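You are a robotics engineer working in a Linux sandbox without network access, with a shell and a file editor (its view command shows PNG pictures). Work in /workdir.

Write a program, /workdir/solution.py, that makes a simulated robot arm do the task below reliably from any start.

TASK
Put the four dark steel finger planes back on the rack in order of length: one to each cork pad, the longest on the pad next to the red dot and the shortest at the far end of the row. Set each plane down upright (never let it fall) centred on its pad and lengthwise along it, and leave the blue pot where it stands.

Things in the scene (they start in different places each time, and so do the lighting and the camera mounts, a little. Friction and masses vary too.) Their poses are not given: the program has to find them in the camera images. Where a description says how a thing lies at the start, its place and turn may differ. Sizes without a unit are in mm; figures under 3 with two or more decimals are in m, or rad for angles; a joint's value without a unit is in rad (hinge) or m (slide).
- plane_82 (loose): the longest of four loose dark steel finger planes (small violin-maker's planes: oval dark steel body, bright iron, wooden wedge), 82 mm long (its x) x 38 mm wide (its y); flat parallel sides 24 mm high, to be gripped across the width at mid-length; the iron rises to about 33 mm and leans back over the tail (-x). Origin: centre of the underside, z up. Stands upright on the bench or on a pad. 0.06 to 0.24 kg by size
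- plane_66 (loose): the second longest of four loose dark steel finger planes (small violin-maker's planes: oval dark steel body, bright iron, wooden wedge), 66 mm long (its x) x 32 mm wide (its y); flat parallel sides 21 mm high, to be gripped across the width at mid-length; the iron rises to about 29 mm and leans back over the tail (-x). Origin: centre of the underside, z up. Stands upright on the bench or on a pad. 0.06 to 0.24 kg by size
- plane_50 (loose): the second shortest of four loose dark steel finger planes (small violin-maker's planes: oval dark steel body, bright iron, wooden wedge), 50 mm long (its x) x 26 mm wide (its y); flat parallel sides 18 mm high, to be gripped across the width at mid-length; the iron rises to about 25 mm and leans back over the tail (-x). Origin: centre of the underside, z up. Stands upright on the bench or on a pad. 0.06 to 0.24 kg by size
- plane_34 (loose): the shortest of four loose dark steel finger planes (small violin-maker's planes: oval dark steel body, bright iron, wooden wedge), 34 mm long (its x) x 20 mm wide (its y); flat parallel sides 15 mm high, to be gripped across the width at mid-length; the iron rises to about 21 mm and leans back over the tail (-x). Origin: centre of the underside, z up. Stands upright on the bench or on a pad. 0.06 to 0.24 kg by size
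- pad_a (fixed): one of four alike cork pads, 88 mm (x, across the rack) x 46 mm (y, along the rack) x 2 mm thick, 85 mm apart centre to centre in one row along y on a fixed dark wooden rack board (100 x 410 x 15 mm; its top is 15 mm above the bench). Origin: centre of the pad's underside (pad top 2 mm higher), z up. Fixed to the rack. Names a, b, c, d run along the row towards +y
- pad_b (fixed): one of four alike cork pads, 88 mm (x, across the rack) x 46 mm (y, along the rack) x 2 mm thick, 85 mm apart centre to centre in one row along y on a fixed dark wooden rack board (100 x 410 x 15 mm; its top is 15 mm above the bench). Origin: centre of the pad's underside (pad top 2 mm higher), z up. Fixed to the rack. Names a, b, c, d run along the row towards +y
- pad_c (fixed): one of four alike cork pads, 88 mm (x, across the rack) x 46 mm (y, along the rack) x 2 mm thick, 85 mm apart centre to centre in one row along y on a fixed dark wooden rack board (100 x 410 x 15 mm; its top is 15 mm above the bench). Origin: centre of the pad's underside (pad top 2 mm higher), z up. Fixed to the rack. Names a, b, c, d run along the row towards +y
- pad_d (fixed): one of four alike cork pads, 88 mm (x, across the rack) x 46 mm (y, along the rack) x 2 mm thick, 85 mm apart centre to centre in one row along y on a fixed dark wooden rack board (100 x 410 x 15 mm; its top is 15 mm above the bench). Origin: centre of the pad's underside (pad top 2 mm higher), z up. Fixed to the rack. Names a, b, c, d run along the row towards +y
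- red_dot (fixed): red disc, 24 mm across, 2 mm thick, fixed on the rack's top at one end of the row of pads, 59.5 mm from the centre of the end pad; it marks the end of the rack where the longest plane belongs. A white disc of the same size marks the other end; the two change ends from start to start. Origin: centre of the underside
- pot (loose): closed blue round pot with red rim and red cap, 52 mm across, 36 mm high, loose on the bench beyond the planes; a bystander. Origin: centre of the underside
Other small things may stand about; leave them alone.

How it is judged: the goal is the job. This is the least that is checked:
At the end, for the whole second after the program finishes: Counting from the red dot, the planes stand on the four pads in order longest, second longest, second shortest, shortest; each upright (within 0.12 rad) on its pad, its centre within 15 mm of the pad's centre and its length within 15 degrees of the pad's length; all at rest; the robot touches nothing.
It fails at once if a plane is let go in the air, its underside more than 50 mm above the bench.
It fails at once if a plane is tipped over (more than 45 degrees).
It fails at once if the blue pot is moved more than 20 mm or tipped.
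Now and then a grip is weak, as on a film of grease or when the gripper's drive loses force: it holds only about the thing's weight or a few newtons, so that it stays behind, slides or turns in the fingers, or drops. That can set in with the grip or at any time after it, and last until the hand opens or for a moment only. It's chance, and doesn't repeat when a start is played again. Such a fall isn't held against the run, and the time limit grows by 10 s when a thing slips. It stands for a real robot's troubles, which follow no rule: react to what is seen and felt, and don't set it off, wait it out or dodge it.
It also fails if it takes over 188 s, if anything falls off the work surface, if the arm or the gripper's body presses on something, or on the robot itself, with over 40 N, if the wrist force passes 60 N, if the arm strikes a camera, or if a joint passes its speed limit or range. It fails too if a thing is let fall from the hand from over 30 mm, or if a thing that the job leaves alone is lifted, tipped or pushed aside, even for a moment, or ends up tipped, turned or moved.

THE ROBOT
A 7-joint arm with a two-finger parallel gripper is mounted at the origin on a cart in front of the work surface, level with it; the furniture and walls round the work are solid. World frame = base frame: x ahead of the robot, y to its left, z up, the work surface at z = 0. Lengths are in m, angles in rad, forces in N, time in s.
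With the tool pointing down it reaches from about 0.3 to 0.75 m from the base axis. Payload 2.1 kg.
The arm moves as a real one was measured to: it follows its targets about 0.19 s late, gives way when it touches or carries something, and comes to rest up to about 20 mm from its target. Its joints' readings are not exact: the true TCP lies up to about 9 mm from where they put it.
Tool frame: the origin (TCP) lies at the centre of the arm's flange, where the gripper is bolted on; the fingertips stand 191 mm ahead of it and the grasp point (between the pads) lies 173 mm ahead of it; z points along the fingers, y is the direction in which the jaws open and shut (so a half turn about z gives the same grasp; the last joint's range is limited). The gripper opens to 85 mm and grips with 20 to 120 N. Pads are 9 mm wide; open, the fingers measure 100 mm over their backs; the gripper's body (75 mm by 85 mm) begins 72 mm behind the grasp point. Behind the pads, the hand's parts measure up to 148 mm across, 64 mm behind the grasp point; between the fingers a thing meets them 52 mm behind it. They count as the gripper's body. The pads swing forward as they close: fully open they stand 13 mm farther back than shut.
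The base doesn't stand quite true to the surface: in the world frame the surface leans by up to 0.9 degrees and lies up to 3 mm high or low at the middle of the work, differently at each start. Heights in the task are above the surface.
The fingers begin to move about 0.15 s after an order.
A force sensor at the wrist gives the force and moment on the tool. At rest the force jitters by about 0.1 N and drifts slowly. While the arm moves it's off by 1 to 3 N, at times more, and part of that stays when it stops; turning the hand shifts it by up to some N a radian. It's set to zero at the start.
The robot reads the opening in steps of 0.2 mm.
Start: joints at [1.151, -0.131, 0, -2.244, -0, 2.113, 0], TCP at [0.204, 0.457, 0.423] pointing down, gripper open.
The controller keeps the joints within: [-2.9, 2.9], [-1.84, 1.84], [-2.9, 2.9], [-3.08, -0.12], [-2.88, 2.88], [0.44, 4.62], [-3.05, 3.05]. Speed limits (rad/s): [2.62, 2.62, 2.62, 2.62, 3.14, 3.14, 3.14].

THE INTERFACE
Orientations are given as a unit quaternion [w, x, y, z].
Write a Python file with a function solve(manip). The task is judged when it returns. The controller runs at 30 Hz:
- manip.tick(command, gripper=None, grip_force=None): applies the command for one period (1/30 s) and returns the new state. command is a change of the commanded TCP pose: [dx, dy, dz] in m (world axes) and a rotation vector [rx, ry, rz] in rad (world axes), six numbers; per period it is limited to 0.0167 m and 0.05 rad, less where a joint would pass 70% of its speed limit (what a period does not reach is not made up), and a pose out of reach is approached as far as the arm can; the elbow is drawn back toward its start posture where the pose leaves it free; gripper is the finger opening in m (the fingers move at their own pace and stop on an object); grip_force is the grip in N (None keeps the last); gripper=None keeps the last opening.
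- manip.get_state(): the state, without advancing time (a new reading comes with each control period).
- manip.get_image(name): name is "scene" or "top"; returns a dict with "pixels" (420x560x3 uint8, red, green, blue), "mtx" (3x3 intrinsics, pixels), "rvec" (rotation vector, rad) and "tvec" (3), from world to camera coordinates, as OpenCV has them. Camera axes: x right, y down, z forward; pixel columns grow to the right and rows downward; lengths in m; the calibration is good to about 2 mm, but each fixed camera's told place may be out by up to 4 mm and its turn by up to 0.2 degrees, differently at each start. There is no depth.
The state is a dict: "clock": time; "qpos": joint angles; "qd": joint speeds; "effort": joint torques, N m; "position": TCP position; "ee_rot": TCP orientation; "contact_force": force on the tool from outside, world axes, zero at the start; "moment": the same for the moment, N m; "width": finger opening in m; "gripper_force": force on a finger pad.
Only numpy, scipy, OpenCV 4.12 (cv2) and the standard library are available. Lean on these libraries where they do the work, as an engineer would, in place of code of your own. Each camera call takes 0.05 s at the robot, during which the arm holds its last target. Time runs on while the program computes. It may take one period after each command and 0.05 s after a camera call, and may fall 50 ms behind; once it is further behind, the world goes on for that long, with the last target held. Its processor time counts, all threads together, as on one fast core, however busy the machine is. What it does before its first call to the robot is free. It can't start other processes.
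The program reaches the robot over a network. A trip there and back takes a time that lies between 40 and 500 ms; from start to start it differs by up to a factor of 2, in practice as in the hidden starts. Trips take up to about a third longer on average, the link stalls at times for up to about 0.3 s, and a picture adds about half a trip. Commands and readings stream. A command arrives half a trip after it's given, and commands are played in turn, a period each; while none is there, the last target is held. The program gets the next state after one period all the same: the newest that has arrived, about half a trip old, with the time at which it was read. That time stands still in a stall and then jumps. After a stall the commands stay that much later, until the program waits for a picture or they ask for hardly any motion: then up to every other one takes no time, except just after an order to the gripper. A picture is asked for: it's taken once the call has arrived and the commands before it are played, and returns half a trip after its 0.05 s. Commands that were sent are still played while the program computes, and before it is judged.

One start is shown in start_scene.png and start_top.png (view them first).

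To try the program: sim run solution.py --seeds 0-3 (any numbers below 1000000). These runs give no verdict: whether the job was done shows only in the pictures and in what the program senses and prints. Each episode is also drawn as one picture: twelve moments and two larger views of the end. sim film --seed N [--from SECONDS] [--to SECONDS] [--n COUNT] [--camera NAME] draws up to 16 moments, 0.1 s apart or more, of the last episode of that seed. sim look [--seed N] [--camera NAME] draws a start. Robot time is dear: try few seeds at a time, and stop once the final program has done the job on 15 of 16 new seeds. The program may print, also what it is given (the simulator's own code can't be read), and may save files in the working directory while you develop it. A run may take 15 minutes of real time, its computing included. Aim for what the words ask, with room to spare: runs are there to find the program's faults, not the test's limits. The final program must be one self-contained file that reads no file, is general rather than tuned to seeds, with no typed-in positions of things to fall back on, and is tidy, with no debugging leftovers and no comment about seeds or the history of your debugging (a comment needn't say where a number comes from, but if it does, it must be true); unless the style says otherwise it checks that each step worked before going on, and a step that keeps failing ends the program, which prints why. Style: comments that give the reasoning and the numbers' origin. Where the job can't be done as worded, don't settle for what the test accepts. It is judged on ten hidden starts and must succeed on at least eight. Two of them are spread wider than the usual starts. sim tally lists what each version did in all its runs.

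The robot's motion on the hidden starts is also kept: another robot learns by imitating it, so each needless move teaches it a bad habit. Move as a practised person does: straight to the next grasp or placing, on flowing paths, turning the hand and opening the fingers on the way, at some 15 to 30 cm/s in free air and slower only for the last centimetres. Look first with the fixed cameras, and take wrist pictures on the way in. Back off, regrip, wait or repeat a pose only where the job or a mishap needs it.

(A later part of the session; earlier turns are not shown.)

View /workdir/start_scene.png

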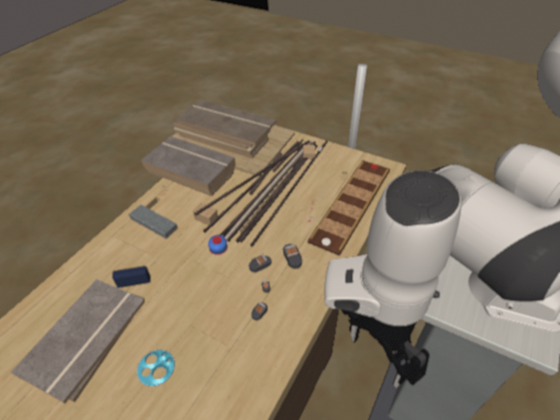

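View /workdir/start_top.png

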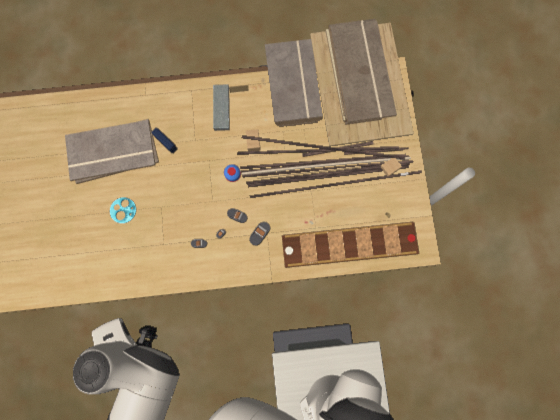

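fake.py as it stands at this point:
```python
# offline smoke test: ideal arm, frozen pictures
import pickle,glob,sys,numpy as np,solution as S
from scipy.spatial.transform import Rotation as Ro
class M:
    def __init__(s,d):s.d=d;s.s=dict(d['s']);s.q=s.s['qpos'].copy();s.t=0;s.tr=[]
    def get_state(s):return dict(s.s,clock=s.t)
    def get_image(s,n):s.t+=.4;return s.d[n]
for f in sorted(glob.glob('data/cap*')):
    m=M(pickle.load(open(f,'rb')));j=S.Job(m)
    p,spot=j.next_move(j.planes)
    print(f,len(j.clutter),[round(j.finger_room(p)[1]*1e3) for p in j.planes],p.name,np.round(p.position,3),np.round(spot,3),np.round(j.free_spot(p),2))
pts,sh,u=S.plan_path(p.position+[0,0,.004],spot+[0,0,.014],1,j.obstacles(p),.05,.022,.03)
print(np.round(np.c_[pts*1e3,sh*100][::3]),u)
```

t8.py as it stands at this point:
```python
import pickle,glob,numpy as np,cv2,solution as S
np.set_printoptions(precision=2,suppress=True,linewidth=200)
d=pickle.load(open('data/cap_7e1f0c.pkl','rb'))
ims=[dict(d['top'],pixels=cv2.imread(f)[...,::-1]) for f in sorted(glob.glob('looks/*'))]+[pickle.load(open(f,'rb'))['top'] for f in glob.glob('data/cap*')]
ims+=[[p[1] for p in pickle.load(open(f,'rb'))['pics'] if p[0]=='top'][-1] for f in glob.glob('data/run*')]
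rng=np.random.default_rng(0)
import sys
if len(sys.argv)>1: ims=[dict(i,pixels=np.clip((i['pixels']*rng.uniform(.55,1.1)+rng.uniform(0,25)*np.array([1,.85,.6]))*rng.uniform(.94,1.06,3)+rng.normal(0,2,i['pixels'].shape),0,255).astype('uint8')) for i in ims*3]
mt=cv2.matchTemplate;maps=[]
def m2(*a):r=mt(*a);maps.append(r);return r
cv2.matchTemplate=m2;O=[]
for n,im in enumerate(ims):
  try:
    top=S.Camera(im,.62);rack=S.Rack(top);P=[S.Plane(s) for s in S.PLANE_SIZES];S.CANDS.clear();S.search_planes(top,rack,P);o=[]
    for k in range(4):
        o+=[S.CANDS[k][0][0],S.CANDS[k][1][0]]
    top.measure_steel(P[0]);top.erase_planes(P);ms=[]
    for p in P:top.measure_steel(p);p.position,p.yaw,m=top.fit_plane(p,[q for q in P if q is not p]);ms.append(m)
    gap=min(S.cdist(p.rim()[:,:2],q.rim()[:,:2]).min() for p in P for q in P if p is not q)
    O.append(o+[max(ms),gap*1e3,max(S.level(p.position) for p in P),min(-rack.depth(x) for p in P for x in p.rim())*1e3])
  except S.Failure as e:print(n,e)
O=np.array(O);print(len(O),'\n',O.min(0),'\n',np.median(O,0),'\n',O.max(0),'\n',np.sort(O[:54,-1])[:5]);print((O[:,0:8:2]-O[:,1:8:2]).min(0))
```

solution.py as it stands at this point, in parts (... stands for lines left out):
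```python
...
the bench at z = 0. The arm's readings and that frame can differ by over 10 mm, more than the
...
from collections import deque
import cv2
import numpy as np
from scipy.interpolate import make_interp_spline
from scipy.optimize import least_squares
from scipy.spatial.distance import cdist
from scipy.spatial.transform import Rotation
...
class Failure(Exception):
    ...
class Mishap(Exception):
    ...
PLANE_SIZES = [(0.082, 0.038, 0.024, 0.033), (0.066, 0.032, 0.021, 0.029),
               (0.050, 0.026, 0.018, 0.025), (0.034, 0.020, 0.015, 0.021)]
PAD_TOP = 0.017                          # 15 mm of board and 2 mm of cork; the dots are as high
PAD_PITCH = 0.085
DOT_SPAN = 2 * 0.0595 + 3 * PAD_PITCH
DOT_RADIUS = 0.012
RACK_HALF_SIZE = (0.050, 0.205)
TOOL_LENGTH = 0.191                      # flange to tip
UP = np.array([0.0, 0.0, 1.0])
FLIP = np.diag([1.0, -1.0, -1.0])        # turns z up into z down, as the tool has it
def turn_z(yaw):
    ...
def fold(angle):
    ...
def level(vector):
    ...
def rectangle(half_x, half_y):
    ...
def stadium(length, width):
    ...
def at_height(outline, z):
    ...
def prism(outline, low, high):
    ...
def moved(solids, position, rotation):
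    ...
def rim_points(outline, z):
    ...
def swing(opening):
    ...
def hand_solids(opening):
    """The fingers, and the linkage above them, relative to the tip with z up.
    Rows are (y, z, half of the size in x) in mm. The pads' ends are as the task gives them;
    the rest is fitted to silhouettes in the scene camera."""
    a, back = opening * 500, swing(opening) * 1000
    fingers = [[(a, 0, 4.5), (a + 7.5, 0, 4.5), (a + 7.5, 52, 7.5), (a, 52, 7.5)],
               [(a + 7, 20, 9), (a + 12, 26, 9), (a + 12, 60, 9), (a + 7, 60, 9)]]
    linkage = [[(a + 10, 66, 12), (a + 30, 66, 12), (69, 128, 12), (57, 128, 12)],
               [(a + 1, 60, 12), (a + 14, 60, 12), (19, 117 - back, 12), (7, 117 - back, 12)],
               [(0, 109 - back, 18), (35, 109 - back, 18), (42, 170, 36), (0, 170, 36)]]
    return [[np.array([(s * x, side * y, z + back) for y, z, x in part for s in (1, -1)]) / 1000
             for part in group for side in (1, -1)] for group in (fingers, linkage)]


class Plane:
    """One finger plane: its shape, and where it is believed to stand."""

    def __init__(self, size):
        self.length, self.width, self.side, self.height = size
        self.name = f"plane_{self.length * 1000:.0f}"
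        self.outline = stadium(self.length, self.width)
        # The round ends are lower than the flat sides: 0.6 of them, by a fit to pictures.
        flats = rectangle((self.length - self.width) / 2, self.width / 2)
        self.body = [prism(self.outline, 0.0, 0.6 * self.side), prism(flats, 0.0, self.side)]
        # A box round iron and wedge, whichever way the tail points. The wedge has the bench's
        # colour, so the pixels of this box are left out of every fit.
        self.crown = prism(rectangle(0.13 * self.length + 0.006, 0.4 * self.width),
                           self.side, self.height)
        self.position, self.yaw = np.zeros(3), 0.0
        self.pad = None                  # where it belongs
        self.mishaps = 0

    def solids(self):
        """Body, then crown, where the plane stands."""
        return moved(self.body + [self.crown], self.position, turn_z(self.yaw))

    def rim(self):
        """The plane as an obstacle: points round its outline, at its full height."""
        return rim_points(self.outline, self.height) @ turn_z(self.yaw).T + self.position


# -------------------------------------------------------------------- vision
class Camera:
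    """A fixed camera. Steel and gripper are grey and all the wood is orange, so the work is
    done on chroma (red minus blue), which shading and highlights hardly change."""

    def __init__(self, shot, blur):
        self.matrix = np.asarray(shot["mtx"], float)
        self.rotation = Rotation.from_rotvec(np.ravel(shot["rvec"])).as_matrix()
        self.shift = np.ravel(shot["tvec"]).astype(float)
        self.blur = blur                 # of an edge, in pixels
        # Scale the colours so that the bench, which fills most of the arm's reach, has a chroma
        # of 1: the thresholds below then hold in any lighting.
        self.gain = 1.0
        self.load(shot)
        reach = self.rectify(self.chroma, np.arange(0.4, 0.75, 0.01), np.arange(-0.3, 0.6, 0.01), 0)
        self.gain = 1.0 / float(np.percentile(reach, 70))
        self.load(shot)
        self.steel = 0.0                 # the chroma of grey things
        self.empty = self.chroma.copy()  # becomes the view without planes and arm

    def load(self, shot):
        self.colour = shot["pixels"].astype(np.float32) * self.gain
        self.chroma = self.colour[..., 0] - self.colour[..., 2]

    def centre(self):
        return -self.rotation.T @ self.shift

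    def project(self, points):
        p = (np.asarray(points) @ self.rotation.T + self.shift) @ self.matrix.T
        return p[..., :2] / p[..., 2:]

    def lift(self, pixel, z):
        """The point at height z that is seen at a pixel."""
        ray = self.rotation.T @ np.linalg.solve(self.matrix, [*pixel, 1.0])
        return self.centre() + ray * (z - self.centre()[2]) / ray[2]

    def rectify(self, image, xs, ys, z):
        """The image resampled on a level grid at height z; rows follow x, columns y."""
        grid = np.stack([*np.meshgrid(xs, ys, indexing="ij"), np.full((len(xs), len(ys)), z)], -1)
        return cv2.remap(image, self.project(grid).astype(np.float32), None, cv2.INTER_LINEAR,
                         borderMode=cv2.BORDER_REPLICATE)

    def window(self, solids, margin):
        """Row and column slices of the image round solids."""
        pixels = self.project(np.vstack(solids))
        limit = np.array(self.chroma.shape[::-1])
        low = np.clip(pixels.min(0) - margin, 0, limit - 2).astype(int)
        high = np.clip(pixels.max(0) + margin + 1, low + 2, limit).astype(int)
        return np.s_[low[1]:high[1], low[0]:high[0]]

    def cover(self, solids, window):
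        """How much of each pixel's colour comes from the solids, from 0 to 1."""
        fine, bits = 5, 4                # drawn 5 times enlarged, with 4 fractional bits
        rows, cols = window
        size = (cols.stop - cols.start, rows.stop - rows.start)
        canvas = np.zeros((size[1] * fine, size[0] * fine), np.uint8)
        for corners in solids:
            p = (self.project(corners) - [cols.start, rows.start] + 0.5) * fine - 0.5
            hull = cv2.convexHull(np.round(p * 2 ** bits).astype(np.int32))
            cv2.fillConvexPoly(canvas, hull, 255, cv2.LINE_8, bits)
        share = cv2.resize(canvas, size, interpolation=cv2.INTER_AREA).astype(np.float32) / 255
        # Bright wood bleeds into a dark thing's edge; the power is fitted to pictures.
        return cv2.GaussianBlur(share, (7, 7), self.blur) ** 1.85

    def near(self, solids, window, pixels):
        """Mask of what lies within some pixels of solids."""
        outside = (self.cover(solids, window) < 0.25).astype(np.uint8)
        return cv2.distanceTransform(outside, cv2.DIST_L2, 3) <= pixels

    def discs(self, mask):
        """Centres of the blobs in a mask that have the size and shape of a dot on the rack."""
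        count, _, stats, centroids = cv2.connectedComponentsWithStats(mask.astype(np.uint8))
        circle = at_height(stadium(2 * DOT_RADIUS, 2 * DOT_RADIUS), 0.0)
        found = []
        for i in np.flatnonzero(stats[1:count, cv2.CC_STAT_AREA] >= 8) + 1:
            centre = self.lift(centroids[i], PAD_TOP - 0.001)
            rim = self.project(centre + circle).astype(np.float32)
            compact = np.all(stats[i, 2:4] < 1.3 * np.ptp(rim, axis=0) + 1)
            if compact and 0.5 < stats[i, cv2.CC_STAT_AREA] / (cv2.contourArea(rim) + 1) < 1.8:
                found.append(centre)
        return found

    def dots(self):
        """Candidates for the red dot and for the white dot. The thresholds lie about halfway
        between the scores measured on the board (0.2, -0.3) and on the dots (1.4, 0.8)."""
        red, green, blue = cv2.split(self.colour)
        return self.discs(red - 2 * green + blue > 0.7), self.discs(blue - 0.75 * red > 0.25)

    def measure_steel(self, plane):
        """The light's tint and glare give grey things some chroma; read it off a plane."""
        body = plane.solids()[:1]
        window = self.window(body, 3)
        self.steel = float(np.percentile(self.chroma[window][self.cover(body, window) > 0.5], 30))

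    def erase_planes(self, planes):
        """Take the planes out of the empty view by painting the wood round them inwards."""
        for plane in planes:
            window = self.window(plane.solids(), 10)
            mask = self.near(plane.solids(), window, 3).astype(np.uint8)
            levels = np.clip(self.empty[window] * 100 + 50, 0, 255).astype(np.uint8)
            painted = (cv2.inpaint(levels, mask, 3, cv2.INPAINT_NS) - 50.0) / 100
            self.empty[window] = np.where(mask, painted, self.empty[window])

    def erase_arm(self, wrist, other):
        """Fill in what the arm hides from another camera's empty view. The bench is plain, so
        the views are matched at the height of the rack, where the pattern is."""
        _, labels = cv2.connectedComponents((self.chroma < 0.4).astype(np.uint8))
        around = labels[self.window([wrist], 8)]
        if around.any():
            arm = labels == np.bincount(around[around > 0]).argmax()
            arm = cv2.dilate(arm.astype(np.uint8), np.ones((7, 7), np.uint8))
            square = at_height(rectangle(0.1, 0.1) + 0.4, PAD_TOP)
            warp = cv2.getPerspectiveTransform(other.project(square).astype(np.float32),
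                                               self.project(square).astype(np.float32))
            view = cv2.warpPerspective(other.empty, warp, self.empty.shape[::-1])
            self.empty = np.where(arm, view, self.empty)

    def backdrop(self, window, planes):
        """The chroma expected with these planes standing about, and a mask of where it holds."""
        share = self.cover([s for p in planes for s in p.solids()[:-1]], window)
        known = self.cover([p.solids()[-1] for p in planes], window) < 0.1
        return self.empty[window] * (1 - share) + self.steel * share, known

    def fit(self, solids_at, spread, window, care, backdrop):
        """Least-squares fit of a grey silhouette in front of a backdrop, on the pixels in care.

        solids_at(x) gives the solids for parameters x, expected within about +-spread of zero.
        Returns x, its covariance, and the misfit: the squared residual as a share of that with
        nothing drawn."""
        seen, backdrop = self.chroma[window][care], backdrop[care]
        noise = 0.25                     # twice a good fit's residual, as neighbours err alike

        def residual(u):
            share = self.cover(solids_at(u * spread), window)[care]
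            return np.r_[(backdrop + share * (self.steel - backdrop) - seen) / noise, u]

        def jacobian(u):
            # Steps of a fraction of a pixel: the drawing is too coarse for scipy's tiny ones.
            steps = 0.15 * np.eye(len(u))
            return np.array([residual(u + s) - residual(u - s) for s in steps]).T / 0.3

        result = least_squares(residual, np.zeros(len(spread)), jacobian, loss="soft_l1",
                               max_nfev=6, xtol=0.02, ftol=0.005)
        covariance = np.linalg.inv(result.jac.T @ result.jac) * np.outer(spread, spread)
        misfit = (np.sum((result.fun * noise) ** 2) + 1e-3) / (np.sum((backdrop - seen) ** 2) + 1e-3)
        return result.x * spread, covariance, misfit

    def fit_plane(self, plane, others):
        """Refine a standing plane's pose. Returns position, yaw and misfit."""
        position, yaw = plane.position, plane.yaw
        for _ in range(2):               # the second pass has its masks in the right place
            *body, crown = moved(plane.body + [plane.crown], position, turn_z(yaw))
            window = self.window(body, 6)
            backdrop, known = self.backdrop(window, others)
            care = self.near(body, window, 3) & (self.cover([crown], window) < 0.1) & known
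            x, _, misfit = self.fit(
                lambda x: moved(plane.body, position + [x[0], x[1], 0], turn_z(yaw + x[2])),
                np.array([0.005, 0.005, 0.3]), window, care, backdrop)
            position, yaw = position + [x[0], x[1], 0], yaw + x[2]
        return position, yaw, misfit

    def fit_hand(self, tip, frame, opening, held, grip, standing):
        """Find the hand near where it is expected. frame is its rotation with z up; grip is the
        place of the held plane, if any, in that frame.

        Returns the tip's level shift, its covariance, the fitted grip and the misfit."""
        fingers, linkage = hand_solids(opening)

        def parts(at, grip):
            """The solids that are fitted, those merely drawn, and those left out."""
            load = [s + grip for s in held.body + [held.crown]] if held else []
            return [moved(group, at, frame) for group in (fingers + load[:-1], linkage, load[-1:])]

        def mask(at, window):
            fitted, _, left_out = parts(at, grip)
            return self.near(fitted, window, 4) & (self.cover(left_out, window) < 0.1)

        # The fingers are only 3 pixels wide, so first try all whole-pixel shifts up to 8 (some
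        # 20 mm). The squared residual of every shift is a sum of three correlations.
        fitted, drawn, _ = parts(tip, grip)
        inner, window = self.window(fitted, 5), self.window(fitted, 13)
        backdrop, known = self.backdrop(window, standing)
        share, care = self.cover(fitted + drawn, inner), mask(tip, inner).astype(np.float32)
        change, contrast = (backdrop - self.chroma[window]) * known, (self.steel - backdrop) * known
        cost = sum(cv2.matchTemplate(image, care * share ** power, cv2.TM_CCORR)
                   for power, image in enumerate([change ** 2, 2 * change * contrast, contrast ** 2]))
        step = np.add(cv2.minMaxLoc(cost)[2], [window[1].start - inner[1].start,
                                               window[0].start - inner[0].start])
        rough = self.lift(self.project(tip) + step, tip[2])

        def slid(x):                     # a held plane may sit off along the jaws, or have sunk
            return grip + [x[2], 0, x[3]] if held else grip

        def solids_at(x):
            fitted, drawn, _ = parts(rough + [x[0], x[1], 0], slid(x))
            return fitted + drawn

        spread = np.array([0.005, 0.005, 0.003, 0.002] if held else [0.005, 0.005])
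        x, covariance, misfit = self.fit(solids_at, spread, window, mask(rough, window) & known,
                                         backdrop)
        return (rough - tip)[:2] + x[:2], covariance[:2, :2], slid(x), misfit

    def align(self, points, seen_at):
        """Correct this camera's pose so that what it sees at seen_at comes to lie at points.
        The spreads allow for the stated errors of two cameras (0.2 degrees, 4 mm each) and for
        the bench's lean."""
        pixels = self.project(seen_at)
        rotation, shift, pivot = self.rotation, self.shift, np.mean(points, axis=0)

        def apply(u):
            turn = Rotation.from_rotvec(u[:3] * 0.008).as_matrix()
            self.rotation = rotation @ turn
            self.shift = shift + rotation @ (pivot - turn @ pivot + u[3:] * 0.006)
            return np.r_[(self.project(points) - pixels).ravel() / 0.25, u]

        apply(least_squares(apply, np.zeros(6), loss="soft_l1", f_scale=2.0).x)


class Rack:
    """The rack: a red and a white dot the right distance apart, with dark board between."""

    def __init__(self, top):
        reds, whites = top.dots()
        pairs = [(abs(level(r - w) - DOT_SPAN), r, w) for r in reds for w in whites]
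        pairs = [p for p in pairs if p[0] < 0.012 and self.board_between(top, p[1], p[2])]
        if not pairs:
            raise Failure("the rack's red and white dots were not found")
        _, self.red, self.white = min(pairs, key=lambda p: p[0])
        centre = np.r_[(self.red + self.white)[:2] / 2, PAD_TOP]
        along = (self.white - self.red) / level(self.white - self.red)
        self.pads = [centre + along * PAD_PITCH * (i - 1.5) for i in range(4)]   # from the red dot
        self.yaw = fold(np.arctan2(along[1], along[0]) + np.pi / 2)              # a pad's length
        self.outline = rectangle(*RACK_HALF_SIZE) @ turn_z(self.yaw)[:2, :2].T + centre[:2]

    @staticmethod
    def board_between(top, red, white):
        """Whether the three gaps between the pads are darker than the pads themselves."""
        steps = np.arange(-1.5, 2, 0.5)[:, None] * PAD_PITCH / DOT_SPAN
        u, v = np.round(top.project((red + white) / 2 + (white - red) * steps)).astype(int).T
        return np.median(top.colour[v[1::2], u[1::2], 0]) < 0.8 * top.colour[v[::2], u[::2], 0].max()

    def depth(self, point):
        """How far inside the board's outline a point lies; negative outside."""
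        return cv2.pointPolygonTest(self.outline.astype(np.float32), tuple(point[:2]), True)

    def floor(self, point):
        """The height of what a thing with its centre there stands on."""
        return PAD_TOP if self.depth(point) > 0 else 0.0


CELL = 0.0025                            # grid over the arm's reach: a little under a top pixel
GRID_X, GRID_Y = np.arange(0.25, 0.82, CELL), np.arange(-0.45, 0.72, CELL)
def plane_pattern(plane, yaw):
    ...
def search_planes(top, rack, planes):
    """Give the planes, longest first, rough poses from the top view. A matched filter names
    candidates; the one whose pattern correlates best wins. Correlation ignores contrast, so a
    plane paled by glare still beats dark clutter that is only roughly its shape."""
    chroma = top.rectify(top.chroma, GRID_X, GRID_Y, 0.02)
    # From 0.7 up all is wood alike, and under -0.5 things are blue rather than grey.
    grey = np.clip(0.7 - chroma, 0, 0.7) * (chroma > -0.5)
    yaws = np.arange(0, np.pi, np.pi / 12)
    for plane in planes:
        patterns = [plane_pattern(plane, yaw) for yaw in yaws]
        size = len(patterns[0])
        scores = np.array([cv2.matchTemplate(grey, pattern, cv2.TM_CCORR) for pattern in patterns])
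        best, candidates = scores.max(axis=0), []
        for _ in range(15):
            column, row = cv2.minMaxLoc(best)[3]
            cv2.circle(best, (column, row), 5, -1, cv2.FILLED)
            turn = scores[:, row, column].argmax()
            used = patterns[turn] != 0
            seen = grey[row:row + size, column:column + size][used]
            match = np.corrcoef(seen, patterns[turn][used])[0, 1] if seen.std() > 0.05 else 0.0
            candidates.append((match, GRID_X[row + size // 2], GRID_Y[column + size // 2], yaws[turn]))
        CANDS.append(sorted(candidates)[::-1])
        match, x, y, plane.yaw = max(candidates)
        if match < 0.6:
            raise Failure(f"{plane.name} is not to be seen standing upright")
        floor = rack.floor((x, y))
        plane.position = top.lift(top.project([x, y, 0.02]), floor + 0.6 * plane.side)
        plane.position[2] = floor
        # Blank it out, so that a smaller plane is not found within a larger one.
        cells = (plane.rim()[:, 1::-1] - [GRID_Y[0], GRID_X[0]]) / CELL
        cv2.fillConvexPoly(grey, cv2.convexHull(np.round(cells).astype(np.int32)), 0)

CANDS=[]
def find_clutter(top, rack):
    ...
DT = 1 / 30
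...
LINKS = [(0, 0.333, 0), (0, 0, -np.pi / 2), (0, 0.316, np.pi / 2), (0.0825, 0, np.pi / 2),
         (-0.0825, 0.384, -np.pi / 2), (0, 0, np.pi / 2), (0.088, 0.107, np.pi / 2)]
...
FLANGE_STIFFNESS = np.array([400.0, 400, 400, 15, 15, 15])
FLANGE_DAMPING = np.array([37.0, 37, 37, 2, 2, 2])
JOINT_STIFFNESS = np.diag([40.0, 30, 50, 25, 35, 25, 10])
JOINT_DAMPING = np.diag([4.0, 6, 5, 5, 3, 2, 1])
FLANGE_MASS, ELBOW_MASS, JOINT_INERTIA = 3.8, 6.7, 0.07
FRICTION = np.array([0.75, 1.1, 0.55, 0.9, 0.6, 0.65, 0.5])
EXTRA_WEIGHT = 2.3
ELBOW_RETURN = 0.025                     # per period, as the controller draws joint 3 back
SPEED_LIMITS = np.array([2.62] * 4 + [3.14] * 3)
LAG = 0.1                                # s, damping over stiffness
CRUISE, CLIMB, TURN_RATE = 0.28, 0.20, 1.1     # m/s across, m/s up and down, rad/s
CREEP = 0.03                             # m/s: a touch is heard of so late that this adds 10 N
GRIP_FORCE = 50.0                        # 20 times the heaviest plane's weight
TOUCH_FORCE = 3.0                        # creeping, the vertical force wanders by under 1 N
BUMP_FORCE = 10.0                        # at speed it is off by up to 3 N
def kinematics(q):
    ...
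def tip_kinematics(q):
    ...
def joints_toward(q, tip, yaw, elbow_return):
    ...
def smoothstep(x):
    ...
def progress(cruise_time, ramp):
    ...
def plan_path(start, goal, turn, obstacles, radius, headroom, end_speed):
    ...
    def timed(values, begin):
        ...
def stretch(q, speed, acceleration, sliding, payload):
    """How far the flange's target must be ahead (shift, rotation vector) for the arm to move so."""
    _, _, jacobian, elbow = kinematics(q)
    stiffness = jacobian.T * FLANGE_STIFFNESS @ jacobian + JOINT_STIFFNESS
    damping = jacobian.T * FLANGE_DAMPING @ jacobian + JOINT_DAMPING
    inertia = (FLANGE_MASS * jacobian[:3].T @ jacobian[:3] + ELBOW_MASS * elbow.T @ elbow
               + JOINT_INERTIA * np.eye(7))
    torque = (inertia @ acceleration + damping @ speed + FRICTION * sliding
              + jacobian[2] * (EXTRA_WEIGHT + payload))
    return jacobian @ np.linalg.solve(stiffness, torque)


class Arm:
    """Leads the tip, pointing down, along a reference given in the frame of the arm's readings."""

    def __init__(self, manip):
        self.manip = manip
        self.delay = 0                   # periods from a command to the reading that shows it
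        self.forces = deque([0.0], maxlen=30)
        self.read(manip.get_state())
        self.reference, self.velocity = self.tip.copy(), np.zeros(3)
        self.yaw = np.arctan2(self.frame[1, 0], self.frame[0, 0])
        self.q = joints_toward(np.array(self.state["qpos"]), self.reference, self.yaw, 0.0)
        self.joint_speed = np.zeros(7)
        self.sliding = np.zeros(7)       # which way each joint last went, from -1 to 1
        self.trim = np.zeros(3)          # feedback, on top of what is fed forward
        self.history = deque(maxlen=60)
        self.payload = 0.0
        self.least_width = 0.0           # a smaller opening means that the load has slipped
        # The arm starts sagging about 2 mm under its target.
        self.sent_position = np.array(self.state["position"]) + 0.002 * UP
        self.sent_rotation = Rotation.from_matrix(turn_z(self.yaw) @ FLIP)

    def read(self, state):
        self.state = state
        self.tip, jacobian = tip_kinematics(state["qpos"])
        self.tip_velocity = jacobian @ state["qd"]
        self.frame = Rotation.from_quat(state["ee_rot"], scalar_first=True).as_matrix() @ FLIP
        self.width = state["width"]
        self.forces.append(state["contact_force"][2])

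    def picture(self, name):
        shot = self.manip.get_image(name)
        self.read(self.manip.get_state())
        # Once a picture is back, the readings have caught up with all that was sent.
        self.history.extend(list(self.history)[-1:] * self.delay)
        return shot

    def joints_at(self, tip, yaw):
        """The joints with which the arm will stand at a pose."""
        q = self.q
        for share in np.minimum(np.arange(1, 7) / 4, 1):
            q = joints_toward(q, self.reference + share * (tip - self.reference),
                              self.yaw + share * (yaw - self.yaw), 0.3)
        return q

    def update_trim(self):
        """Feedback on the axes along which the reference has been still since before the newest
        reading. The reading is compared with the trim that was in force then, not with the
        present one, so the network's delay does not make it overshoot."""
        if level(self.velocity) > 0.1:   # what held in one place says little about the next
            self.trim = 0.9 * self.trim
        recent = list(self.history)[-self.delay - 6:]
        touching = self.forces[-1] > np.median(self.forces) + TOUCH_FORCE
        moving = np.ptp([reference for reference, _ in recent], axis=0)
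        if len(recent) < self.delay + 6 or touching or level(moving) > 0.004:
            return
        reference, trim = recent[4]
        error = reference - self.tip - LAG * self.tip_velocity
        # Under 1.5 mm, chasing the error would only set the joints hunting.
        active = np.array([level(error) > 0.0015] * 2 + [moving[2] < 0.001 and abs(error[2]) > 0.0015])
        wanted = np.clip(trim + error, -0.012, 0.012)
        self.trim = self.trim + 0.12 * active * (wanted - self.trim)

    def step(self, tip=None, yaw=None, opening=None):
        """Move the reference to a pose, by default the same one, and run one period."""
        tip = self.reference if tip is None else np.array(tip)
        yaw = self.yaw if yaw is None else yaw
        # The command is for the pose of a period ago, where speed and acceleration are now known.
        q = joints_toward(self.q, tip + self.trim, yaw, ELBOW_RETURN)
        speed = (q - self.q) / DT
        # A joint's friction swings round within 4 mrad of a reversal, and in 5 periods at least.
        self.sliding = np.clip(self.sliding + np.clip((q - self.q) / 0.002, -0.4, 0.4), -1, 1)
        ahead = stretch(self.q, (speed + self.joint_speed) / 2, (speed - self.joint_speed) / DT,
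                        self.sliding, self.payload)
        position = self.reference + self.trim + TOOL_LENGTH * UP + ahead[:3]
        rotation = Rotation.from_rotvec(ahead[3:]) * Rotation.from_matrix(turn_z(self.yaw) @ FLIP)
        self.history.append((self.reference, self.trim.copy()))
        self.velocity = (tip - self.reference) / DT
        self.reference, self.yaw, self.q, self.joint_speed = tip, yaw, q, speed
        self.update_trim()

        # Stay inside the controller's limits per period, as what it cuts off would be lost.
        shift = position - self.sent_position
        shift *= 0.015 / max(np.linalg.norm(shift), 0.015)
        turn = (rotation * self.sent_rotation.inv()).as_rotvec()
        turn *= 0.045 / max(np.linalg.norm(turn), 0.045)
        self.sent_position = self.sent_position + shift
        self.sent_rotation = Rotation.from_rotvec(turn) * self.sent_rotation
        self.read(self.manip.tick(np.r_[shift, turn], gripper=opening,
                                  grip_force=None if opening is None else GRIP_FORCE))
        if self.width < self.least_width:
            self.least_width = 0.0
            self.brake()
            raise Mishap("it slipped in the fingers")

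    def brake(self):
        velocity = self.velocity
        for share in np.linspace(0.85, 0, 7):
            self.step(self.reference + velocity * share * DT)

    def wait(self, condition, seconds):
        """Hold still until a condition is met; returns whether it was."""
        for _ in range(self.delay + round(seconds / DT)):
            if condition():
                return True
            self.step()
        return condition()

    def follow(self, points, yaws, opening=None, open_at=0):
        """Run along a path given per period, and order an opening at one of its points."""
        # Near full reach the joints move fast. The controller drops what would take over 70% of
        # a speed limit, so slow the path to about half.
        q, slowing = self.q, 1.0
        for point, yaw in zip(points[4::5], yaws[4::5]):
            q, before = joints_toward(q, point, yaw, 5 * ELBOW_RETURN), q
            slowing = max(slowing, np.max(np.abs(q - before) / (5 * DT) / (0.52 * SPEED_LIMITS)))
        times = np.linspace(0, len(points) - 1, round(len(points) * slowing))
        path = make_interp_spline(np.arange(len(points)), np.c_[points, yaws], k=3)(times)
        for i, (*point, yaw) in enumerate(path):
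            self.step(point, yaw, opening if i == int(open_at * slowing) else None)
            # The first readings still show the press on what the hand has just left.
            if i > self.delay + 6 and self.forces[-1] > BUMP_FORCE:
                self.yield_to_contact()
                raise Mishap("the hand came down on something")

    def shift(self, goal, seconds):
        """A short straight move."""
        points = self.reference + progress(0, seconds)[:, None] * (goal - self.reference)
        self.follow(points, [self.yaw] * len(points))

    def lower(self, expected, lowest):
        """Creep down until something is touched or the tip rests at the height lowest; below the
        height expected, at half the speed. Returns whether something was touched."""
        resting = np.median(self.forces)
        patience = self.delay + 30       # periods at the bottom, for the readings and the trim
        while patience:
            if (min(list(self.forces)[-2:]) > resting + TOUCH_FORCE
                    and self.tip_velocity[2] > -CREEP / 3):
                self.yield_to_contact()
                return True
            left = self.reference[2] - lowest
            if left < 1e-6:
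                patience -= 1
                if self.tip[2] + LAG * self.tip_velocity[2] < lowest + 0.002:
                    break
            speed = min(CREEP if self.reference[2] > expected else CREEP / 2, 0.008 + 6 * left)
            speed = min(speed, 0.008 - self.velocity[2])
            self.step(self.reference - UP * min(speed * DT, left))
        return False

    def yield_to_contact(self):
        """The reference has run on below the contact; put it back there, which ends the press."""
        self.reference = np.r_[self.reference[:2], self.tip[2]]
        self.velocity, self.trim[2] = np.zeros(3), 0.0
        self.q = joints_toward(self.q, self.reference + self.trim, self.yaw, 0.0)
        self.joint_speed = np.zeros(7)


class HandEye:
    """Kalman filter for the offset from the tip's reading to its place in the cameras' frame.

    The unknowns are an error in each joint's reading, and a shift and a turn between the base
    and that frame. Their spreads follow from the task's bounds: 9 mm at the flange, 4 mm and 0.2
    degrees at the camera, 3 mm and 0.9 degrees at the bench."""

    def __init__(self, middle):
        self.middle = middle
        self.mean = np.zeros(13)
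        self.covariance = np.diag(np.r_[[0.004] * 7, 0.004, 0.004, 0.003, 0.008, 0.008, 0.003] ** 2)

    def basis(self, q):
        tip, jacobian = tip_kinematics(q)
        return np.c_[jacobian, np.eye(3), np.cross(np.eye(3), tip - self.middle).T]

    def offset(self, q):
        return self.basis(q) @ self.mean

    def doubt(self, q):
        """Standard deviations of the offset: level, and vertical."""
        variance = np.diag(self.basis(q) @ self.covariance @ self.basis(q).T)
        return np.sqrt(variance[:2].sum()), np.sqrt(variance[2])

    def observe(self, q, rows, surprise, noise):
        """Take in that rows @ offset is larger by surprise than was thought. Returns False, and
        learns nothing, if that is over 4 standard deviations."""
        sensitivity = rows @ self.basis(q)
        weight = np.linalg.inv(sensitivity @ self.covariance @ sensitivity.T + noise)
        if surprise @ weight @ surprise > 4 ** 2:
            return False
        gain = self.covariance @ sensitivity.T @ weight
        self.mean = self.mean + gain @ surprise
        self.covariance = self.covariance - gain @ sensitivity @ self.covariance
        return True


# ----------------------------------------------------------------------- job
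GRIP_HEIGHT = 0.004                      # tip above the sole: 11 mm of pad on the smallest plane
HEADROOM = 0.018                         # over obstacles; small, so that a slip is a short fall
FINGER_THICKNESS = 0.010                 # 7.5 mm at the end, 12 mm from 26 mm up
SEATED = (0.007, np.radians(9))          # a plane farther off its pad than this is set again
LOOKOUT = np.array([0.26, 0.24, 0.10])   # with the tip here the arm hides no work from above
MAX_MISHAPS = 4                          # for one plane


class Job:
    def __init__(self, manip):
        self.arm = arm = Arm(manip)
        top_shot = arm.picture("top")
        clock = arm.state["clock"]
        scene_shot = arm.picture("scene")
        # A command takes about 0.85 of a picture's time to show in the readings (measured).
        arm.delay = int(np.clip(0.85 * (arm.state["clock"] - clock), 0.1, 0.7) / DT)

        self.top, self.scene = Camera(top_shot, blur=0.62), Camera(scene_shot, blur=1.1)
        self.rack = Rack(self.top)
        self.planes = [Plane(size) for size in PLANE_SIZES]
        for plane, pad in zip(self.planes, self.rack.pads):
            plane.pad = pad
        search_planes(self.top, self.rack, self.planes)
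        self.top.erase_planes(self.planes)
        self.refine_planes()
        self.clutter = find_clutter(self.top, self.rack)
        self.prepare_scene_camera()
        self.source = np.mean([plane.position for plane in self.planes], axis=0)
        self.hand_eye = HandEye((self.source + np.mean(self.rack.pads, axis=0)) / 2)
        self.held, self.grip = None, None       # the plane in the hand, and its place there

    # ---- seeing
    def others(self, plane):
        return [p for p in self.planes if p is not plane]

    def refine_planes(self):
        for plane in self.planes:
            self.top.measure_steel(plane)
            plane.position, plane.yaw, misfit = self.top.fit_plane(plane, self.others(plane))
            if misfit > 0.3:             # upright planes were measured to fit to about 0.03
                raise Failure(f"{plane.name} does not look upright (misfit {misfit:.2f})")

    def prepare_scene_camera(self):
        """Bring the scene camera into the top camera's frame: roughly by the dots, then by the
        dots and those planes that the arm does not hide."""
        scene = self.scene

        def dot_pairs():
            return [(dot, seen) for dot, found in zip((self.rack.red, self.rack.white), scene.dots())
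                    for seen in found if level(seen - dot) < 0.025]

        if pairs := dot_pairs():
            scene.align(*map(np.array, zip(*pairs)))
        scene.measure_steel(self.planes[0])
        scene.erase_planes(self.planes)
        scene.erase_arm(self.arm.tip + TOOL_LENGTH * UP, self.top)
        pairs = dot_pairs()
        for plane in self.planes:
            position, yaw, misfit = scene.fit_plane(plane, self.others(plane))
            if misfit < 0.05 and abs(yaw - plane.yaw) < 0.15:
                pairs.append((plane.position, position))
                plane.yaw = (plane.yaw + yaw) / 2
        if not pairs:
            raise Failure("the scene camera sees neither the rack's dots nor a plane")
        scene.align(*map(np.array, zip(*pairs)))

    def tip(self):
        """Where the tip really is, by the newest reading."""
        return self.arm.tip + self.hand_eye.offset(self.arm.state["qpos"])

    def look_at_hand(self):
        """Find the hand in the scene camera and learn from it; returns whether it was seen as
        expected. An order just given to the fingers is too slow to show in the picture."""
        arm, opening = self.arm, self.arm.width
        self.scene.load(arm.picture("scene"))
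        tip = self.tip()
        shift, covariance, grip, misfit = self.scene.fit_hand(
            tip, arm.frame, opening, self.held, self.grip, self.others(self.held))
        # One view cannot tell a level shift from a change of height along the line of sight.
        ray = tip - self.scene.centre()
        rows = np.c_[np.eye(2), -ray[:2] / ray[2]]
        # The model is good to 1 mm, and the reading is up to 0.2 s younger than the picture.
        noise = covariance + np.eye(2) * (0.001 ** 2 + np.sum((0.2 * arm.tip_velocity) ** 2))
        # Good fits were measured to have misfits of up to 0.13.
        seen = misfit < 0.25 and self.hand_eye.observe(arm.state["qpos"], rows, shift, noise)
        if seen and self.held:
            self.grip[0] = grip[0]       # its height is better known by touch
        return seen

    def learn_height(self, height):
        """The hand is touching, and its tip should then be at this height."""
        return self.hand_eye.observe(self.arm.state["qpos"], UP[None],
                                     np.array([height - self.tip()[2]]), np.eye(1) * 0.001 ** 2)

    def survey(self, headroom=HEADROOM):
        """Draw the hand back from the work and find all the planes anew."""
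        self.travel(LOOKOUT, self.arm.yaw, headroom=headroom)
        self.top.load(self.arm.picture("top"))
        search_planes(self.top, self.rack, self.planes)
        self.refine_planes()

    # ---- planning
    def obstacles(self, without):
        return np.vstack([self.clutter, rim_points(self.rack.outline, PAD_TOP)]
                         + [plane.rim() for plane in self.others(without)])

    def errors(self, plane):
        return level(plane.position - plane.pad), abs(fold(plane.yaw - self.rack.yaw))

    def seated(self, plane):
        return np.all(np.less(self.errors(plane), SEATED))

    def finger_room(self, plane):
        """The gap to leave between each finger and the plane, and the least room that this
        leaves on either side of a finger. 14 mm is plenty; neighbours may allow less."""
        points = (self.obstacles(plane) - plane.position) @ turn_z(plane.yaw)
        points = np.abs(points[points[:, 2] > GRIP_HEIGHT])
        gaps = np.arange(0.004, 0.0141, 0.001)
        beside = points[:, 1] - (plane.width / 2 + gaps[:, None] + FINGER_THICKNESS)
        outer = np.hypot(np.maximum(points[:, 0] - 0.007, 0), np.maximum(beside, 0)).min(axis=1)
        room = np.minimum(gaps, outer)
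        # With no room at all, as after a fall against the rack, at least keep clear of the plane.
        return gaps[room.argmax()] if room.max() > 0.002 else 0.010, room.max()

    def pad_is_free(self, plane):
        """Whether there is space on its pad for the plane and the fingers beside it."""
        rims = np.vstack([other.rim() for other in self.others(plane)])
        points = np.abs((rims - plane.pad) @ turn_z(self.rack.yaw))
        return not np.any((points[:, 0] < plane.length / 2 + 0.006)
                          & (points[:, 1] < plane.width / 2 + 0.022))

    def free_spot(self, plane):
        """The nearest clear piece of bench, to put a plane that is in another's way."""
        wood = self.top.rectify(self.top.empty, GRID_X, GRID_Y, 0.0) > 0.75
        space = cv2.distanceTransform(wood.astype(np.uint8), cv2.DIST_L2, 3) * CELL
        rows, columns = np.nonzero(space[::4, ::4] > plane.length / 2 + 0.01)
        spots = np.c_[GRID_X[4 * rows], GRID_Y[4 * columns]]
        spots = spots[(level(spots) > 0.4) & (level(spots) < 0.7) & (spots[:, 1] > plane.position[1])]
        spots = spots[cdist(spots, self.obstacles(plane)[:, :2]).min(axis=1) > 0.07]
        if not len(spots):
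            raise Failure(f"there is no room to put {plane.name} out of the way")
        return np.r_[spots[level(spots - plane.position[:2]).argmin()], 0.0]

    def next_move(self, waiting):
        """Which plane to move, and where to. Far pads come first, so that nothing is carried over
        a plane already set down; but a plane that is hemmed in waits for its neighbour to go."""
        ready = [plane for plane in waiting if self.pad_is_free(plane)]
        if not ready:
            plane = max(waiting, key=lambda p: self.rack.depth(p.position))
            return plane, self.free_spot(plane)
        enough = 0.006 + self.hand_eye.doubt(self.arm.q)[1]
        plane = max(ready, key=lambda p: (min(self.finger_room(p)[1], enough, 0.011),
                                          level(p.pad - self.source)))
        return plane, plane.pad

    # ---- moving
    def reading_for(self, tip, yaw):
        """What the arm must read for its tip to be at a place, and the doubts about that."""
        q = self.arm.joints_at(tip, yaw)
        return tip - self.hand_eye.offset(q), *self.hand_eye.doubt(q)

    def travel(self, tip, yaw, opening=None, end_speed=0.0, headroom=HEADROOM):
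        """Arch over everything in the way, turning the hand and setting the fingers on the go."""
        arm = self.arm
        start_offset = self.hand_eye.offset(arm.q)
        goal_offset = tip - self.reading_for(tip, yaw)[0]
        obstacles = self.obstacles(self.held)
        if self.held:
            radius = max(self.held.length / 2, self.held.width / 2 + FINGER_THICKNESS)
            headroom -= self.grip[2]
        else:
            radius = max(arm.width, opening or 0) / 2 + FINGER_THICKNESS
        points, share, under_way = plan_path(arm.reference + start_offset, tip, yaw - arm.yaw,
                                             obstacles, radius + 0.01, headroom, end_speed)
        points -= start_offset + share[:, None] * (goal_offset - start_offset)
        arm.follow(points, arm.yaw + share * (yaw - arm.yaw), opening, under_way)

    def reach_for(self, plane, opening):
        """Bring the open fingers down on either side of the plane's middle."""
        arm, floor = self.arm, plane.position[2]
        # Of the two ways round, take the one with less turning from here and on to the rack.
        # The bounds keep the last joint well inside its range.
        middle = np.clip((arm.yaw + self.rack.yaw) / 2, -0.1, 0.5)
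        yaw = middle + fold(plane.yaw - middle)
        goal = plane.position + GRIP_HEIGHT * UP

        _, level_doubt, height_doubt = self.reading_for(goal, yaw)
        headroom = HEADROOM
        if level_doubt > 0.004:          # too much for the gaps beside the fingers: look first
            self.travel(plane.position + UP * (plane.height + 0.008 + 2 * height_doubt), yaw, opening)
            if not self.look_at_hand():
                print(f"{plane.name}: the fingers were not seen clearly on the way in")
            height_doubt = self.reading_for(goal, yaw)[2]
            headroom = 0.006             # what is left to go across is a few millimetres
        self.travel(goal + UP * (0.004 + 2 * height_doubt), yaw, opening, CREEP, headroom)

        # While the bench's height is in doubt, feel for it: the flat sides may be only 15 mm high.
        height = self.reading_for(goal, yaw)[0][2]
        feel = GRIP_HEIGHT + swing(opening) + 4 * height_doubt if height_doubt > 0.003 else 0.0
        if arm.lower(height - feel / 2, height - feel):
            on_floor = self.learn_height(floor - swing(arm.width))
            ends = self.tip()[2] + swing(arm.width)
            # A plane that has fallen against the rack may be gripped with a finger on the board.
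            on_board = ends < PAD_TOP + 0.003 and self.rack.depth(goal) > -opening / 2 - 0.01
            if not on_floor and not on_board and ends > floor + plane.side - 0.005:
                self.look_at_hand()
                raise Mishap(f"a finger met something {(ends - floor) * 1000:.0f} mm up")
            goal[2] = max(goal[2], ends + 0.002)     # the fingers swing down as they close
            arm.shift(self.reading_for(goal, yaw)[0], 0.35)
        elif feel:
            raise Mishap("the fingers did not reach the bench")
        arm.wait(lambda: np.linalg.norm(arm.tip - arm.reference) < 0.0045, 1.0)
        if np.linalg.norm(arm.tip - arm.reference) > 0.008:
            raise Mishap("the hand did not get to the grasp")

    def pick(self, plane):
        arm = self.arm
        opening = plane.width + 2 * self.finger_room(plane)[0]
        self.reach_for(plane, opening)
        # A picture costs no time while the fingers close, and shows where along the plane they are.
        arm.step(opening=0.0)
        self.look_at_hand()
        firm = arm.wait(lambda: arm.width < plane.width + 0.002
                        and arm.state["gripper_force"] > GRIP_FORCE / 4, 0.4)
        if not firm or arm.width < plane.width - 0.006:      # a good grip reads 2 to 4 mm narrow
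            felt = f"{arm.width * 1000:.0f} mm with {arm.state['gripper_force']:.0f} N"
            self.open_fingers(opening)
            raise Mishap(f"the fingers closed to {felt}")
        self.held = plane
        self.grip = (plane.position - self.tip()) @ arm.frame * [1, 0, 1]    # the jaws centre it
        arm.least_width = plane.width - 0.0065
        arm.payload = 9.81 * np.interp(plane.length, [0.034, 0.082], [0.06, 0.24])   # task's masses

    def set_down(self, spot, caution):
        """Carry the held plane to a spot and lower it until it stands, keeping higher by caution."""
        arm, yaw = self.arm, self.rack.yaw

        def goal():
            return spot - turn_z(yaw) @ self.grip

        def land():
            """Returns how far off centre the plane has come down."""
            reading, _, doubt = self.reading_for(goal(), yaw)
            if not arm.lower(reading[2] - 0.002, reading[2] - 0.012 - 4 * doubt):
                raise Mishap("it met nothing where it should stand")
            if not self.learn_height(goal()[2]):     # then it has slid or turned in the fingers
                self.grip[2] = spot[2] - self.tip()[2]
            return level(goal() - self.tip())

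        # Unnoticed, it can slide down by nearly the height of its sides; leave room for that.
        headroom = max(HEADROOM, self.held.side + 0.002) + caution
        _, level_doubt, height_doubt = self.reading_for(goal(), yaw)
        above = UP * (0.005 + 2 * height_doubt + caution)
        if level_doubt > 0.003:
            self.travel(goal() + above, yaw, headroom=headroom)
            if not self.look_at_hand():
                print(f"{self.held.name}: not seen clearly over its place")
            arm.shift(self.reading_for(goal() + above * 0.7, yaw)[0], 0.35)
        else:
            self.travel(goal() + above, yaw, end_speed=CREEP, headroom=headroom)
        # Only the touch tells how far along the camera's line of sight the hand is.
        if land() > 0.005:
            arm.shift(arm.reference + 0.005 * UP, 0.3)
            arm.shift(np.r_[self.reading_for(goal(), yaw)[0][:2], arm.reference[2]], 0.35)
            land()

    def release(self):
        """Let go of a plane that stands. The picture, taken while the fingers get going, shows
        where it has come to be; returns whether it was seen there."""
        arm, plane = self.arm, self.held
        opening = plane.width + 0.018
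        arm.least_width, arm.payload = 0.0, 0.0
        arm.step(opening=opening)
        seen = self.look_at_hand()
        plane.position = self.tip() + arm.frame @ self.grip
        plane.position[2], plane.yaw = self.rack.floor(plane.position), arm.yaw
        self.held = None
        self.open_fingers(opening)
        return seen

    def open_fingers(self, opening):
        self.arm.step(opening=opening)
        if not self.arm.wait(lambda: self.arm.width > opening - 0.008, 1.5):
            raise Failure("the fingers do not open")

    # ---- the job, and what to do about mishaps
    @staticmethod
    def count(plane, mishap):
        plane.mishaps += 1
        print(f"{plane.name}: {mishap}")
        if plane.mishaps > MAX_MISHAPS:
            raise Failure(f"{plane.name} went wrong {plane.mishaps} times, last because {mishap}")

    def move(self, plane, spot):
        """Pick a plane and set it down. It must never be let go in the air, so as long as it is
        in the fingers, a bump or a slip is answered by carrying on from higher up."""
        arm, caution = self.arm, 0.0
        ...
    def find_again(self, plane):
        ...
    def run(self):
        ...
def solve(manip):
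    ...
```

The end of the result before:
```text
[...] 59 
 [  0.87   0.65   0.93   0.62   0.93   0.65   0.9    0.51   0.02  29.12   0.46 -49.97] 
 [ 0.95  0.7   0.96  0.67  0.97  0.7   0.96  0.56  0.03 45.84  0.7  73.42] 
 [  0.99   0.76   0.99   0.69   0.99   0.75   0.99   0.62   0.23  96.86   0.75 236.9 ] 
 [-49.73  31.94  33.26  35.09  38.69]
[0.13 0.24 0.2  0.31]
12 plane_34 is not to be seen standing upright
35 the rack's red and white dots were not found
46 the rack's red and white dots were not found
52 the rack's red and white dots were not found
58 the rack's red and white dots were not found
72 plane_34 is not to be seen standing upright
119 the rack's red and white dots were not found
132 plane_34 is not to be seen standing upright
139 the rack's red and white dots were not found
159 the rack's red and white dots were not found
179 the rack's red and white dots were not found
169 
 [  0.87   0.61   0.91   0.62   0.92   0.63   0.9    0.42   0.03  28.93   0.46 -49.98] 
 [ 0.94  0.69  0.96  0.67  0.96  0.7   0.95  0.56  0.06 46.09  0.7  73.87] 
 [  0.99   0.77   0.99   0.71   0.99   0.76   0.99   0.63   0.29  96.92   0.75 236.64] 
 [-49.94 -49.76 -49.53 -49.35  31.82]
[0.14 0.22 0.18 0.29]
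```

```bash
cd /workdir; python3 - <<'E'
s=open('solution.py').read()
def rep(a,b):
    global s
    assert s.count(a)==1,(s.count(a),a)
    s=s.replace(a,b)
rep("""        best, candidates = scores.max(axis=0), []
        for _ in range(15):
""","""        mean, square = (cv2.blur(grey ** k, (size, size)) for k in (1, 2))
        contrast = np.sqrt(np.maximum(square - mean ** 2, 0) + 0.03 ** 2)
        best, candidates = scores.max(axis=0) / contrast[(slice(size // 2, -(size // 2)),) * 2], []
        for _ in range(15):
""")
rep("seen.std() > 0.05","seen.std() > 0.03")
a=s.index('        """Candidates for the red dot');b=s.index("    def measure_steel")
s=s[:a]+'''        """Candidates for the red dot and for the white dot. Their scores were measured at about
        1.4 and 0.8, the board's at 0.2 and -0.3; as the light's tint moves these, three
        thresholds are tried, and the first to show a disc at a place counts."""
        red, green, blue = cv2.split(self.colour)
        reds, whites = [], []
        for found, score, levels in ((reds, red - 2 * green + blue, (0.7, 0.45, 1.0)),
                                     (whites, blue - 0.75 * red, (0.25, 0.05, 0.55))):
            for threshold in levels:
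                found += [disc for disc in self.discs(score > threshold)
                          if all(level(disc - other) > DOT_RADIUS for other in found)]
        return reds, whites

'''+s[b:]
open('solution.py','w').write(s)
E
python3 t8.py; python3 t8.py stress
python3 - <<'E'
import sys;sys.path.insert(0,'/workdir')
import pickle,glob,numpy as np,cv2,solution as S
np.set_printoptions(precision=2,suppress=True,linewidth=200)
d=pickle.load(open('data/cap_7e1f0c.pkl','rb'));f=sorted(glob.glob('looks/*'))[12];print(f)
top=S.Camera(dict(d['top'],pixels=cv2.imread(f)[...,::-1]),.62);print(top.chroma[218:231,155:169],1/top.gain)
E
```

```text
60 
 [  0.87   0.65   0.93   0.62   0.93   0.65   0.9    0.54   0.02  29.12   0.46 -49.97] 
 [ 0.94  0.71  0.96  0.67  0.97  0.7   0.96  0.62  0.03 45.19  0.7  72.87] 
 [  0.99   0.87   0.99   0.78   0.99   0.75   0.99   0.69   0.23  96.86   0.75 236.9 ] 
 [31.94 33.26 35.09 38.69 41.91]
[0.03 0.2  0.2  0.24]
119 the rack's red and white dots were not found
179 the rack's red and white dots were not found
178 
 [  0.87   0.63   0.91   0.6    0.92   0.63   0.87   0.54   0.03  28.93   0.46 -49.98] 
 [ 0.94  0.7   0.96  0.67  0.96  0.7   0.95  0.62  0.06 44.63  0.7  73.84] 
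 [  0.99   0.84   0.99   0.74   0.99   0.76   0.99   0.7    0.29  96.92   0.75 390.45] 
 [31.82 33.26 35.03 38.5  42.07]
[0.05 0.21 0.18 0.23]
looks/look_22.png
[[0.94 0.96 0.93 0.94 0.94 0.96 0.94 0.96 0.94 0.94 0.96 0.96 0.99 0.99]
 [0.93 0.96 0.93 0.94 0.96 0.93 0.93 0.83 0.94 0.94 0.86 1.01 0.98 0.99]
 [0.96 0.96 0.94 0.93 0.89 0.71 0.68 0.46 0.58 0.56 0.6  0.86 1.03 1.01]
 [0.96 0.96 0.94 0.69 0.56 0.41 0.51 0.25 0.23 0.3  0.35 0.63 0.99 1.01]
 [0.96 0.89 0.66 0.38 0.43 0.76 0.88 0.48 0.22 0.26 0.35 0.4  0.74 0.96]
 [0.96 0.78 0.45 0.46 0.91 1.08 1.09 0.79 0.23 0.26 0.33 0.36 0.63 0.98]
 [0.96 0.73 0.36 0.43 1.01 1.11 1.09 0.76 0.3  0.31 0.33 0.38 0.66 0.98]
 [0.91 0.6  0.33 0.38 0.78 0.99 0.6  0.4  0.33 0.28 0.4  0.61 0.89 0.99]
 [0.93 0.56 0.35 0.28 0.41 0.6  0.31 0.26 0.38 0.45 0.61 0.88 0.99 0.99]
 [0.94 0.83 0.55 0.33 0.31 0.36 0.4  0.45 0.66 0.86 0.84 0.98 1.01 0.98]
 [0.98 0.96 0.88 0.68 0.51 0.55 0.61 0.84 0.89 0.94 0.94 0.94 0.98 0.94]
 [0.88 0.91 0.91 0.89 0.84 0.76 0.79 0.96 0.98 0.91 0.93 0.93 0.94 0.96]
 [0.89 0.94 0.96 0.98 0.96 0.96 0.93 0.94 0.98 0.91 0.88 0.89 0.88 0.94]] 60.46210861206055
```

```bash
cd /workdir; python3 - <<'E'
s=open('solution.py').read()
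def rep(a,b):
    global s
    assert s.count(a)==1,(s.count(a),a)
    s=s.replace(a,b)
a=s.index("    @staticmethod\n    def board_between");b=s.index("    def depth(")
s=s[:a]+'''    @staticmethod
    def pads_between(top, red, white):
        """Whether light pads and dark gaps take turns from dot to dot. They are sampled near
        the pads' ends, which a plane standing there would leave mostly free."""
        along = (white - red) / DOT_SPAN
        row = (red + white) / 2 + along * PAD_PITCH * np.arange(-1.5, 2, 0.5)[:, None]
        points = np.array([row + side * np.cross(along, UP) for side in (-0.035, 0.035)])
        shade = cv2.remap(top.colour, top.project(points).astype(np.float32), None,
                          cv2.INTER_LINEAR)[..., 0].mean(axis=0)
        return shade[1::2].max() < 0.8 * np.median(shade[::2])

'''+s[b:]
rep("self.board_between","self.pads_between");rep("with dark board between","with the pads between")
rep("        if match < 0.6:\n","        if match < 0.7:                  # measured: 0.87 or more on planes, under 0.7 on clutter\n")
open('solution.py','w').write(s)
E
python3 t8.py; python3 t8.py stress; sed -i '/CANDS/d' solution.py; python3 - <<'E'
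s=open('/workdir/solution.py').read()
s=s.replace("astype(np.int32)), 0)\n\ndef find_clutter","astype(np.int32)), 0)\n\n\ndef find_clutter")
open('/workdir/solution.py','w').write(s)
E
sed -i '/^pts,sh/,$d' fake.py; python3 fake.py | cut -c1-100
```

```text
60 
 [  0.87   0.65   0.93   0.62   0.93   0.65   0.9    0.54   0.02  29.12   0.46 -49.97] 
 [ 0.94  0.71  0.96  0.67  0.97  0.7   0.96  0.62  0.03 45.19  0.7  72.87] 
 [  0.99   0.87   0.99   0.78   0.99   0.75   0.99   0.69   0.23  96.86   0.75 236.9 ] 
 [31.94 33.26 35.09 38.69 41.91]
[0.03 0.2  0.2  0.24]
180 
 [  0.87   0.63   0.91   0.6    0.92   0.63   0.87   0.54   0.03  28.93   0.46 -49.98] 
 [ 0.94  0.7   0.96  0.67  0.96  0.7   0.95  0.62  0.06 45.37  0.7  72.83] 
 [  0.99   0.84   0.99   0.74   0.99   0.76   0.99   0.7    0.29  96.92   0.75 236.64] 
 [31.82 33.26 35.03 38.5  42.07]
[0.05 0.21 0.18 0.23]
data/cap_1641ff.pkl 1451 [14, 14, 14, 14] plane_82 [0.524 0.34  0.   ] [ 0.448 -0.182  0.017] [0.52 
data/cap_1766ad.pkl 1536 [14, 14, 14, 14] plane_34 [0.413 0.369 0.   ] [ 0.446 -0.126  0.017] [0.41 
data/cap_370c70.pkl 1065 [14, 14, 14, 14] plane_82 [0.46  0.335 0.   ] [ 0.453 -0.23   0.017] [0.46 
data/cap_397212.pkl 1135 [11, 14, 14, 14] plane_34 [0.61  0.369 0.   ] [ 0.468 -0.18   0.017] [0.54 
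data/cap_4c5515.pkl 1454 [14, 14, 14, 14] plane_82 [0.515 0.483 0.   ] [ 0.457 -0.23   0.017] [0.49 
data/cap_5bf9f3.pkl 1482 [14, 12, 14, 14] plane_82 [0.474 0.308 0.   ] [ 0.454 -0.264  0.017] [0.47 
data/cap_6376fc.pkl 1508 [14, 14, 14, 14] plane_34 [0.535 0.293 0.   ] [ 0.473 -0.241  0.017] [0.56 
data/cap_7e1f0c.pkl 1532 [14, 14, 14, 14] plane_34 [0.471 0.414 0.   ] [ 0.48  -0.186  0.017] [0.47 
data/cap_7e69ce.pkl 1316 [14, 14, 14, 14] plane_82 [0.479 0.476 0.   ] [ 0.428 -0.165  0.017] [0.48 
data/cap_a0a7d5.pkl 1207 [14, 14, 14, 14] plane_34 [0.558 0.266 0.   ] [ 0.456 -0.128  0.017] [0.59 
data/cap_ab38de.pkl 943 [14, 14, 14, 14] plane_34 [0.476 0.413 0.   ] [ 0.451 -0.11   0.017] [0.46 0
data/cap_b015c7.pkl 1452 [14, 14, 14, 12] plane_34 [0.409 0.156 0.   ] [ 0.459 -0.21   0.017] [0.39 
data/cap_b0f5c0.pkl 790 [14, 14, 14, 14] plane_82 [0.476 0.479 0.   ] [ 0.482 -0.187  0.017] [0.48 0
data/cap_bb28bf.pkl 1461 [14, 14, 14, 14] plane_34 [0.562 0.226 0.   ] [ 0.502 -0.165  0.017] [0.56
```

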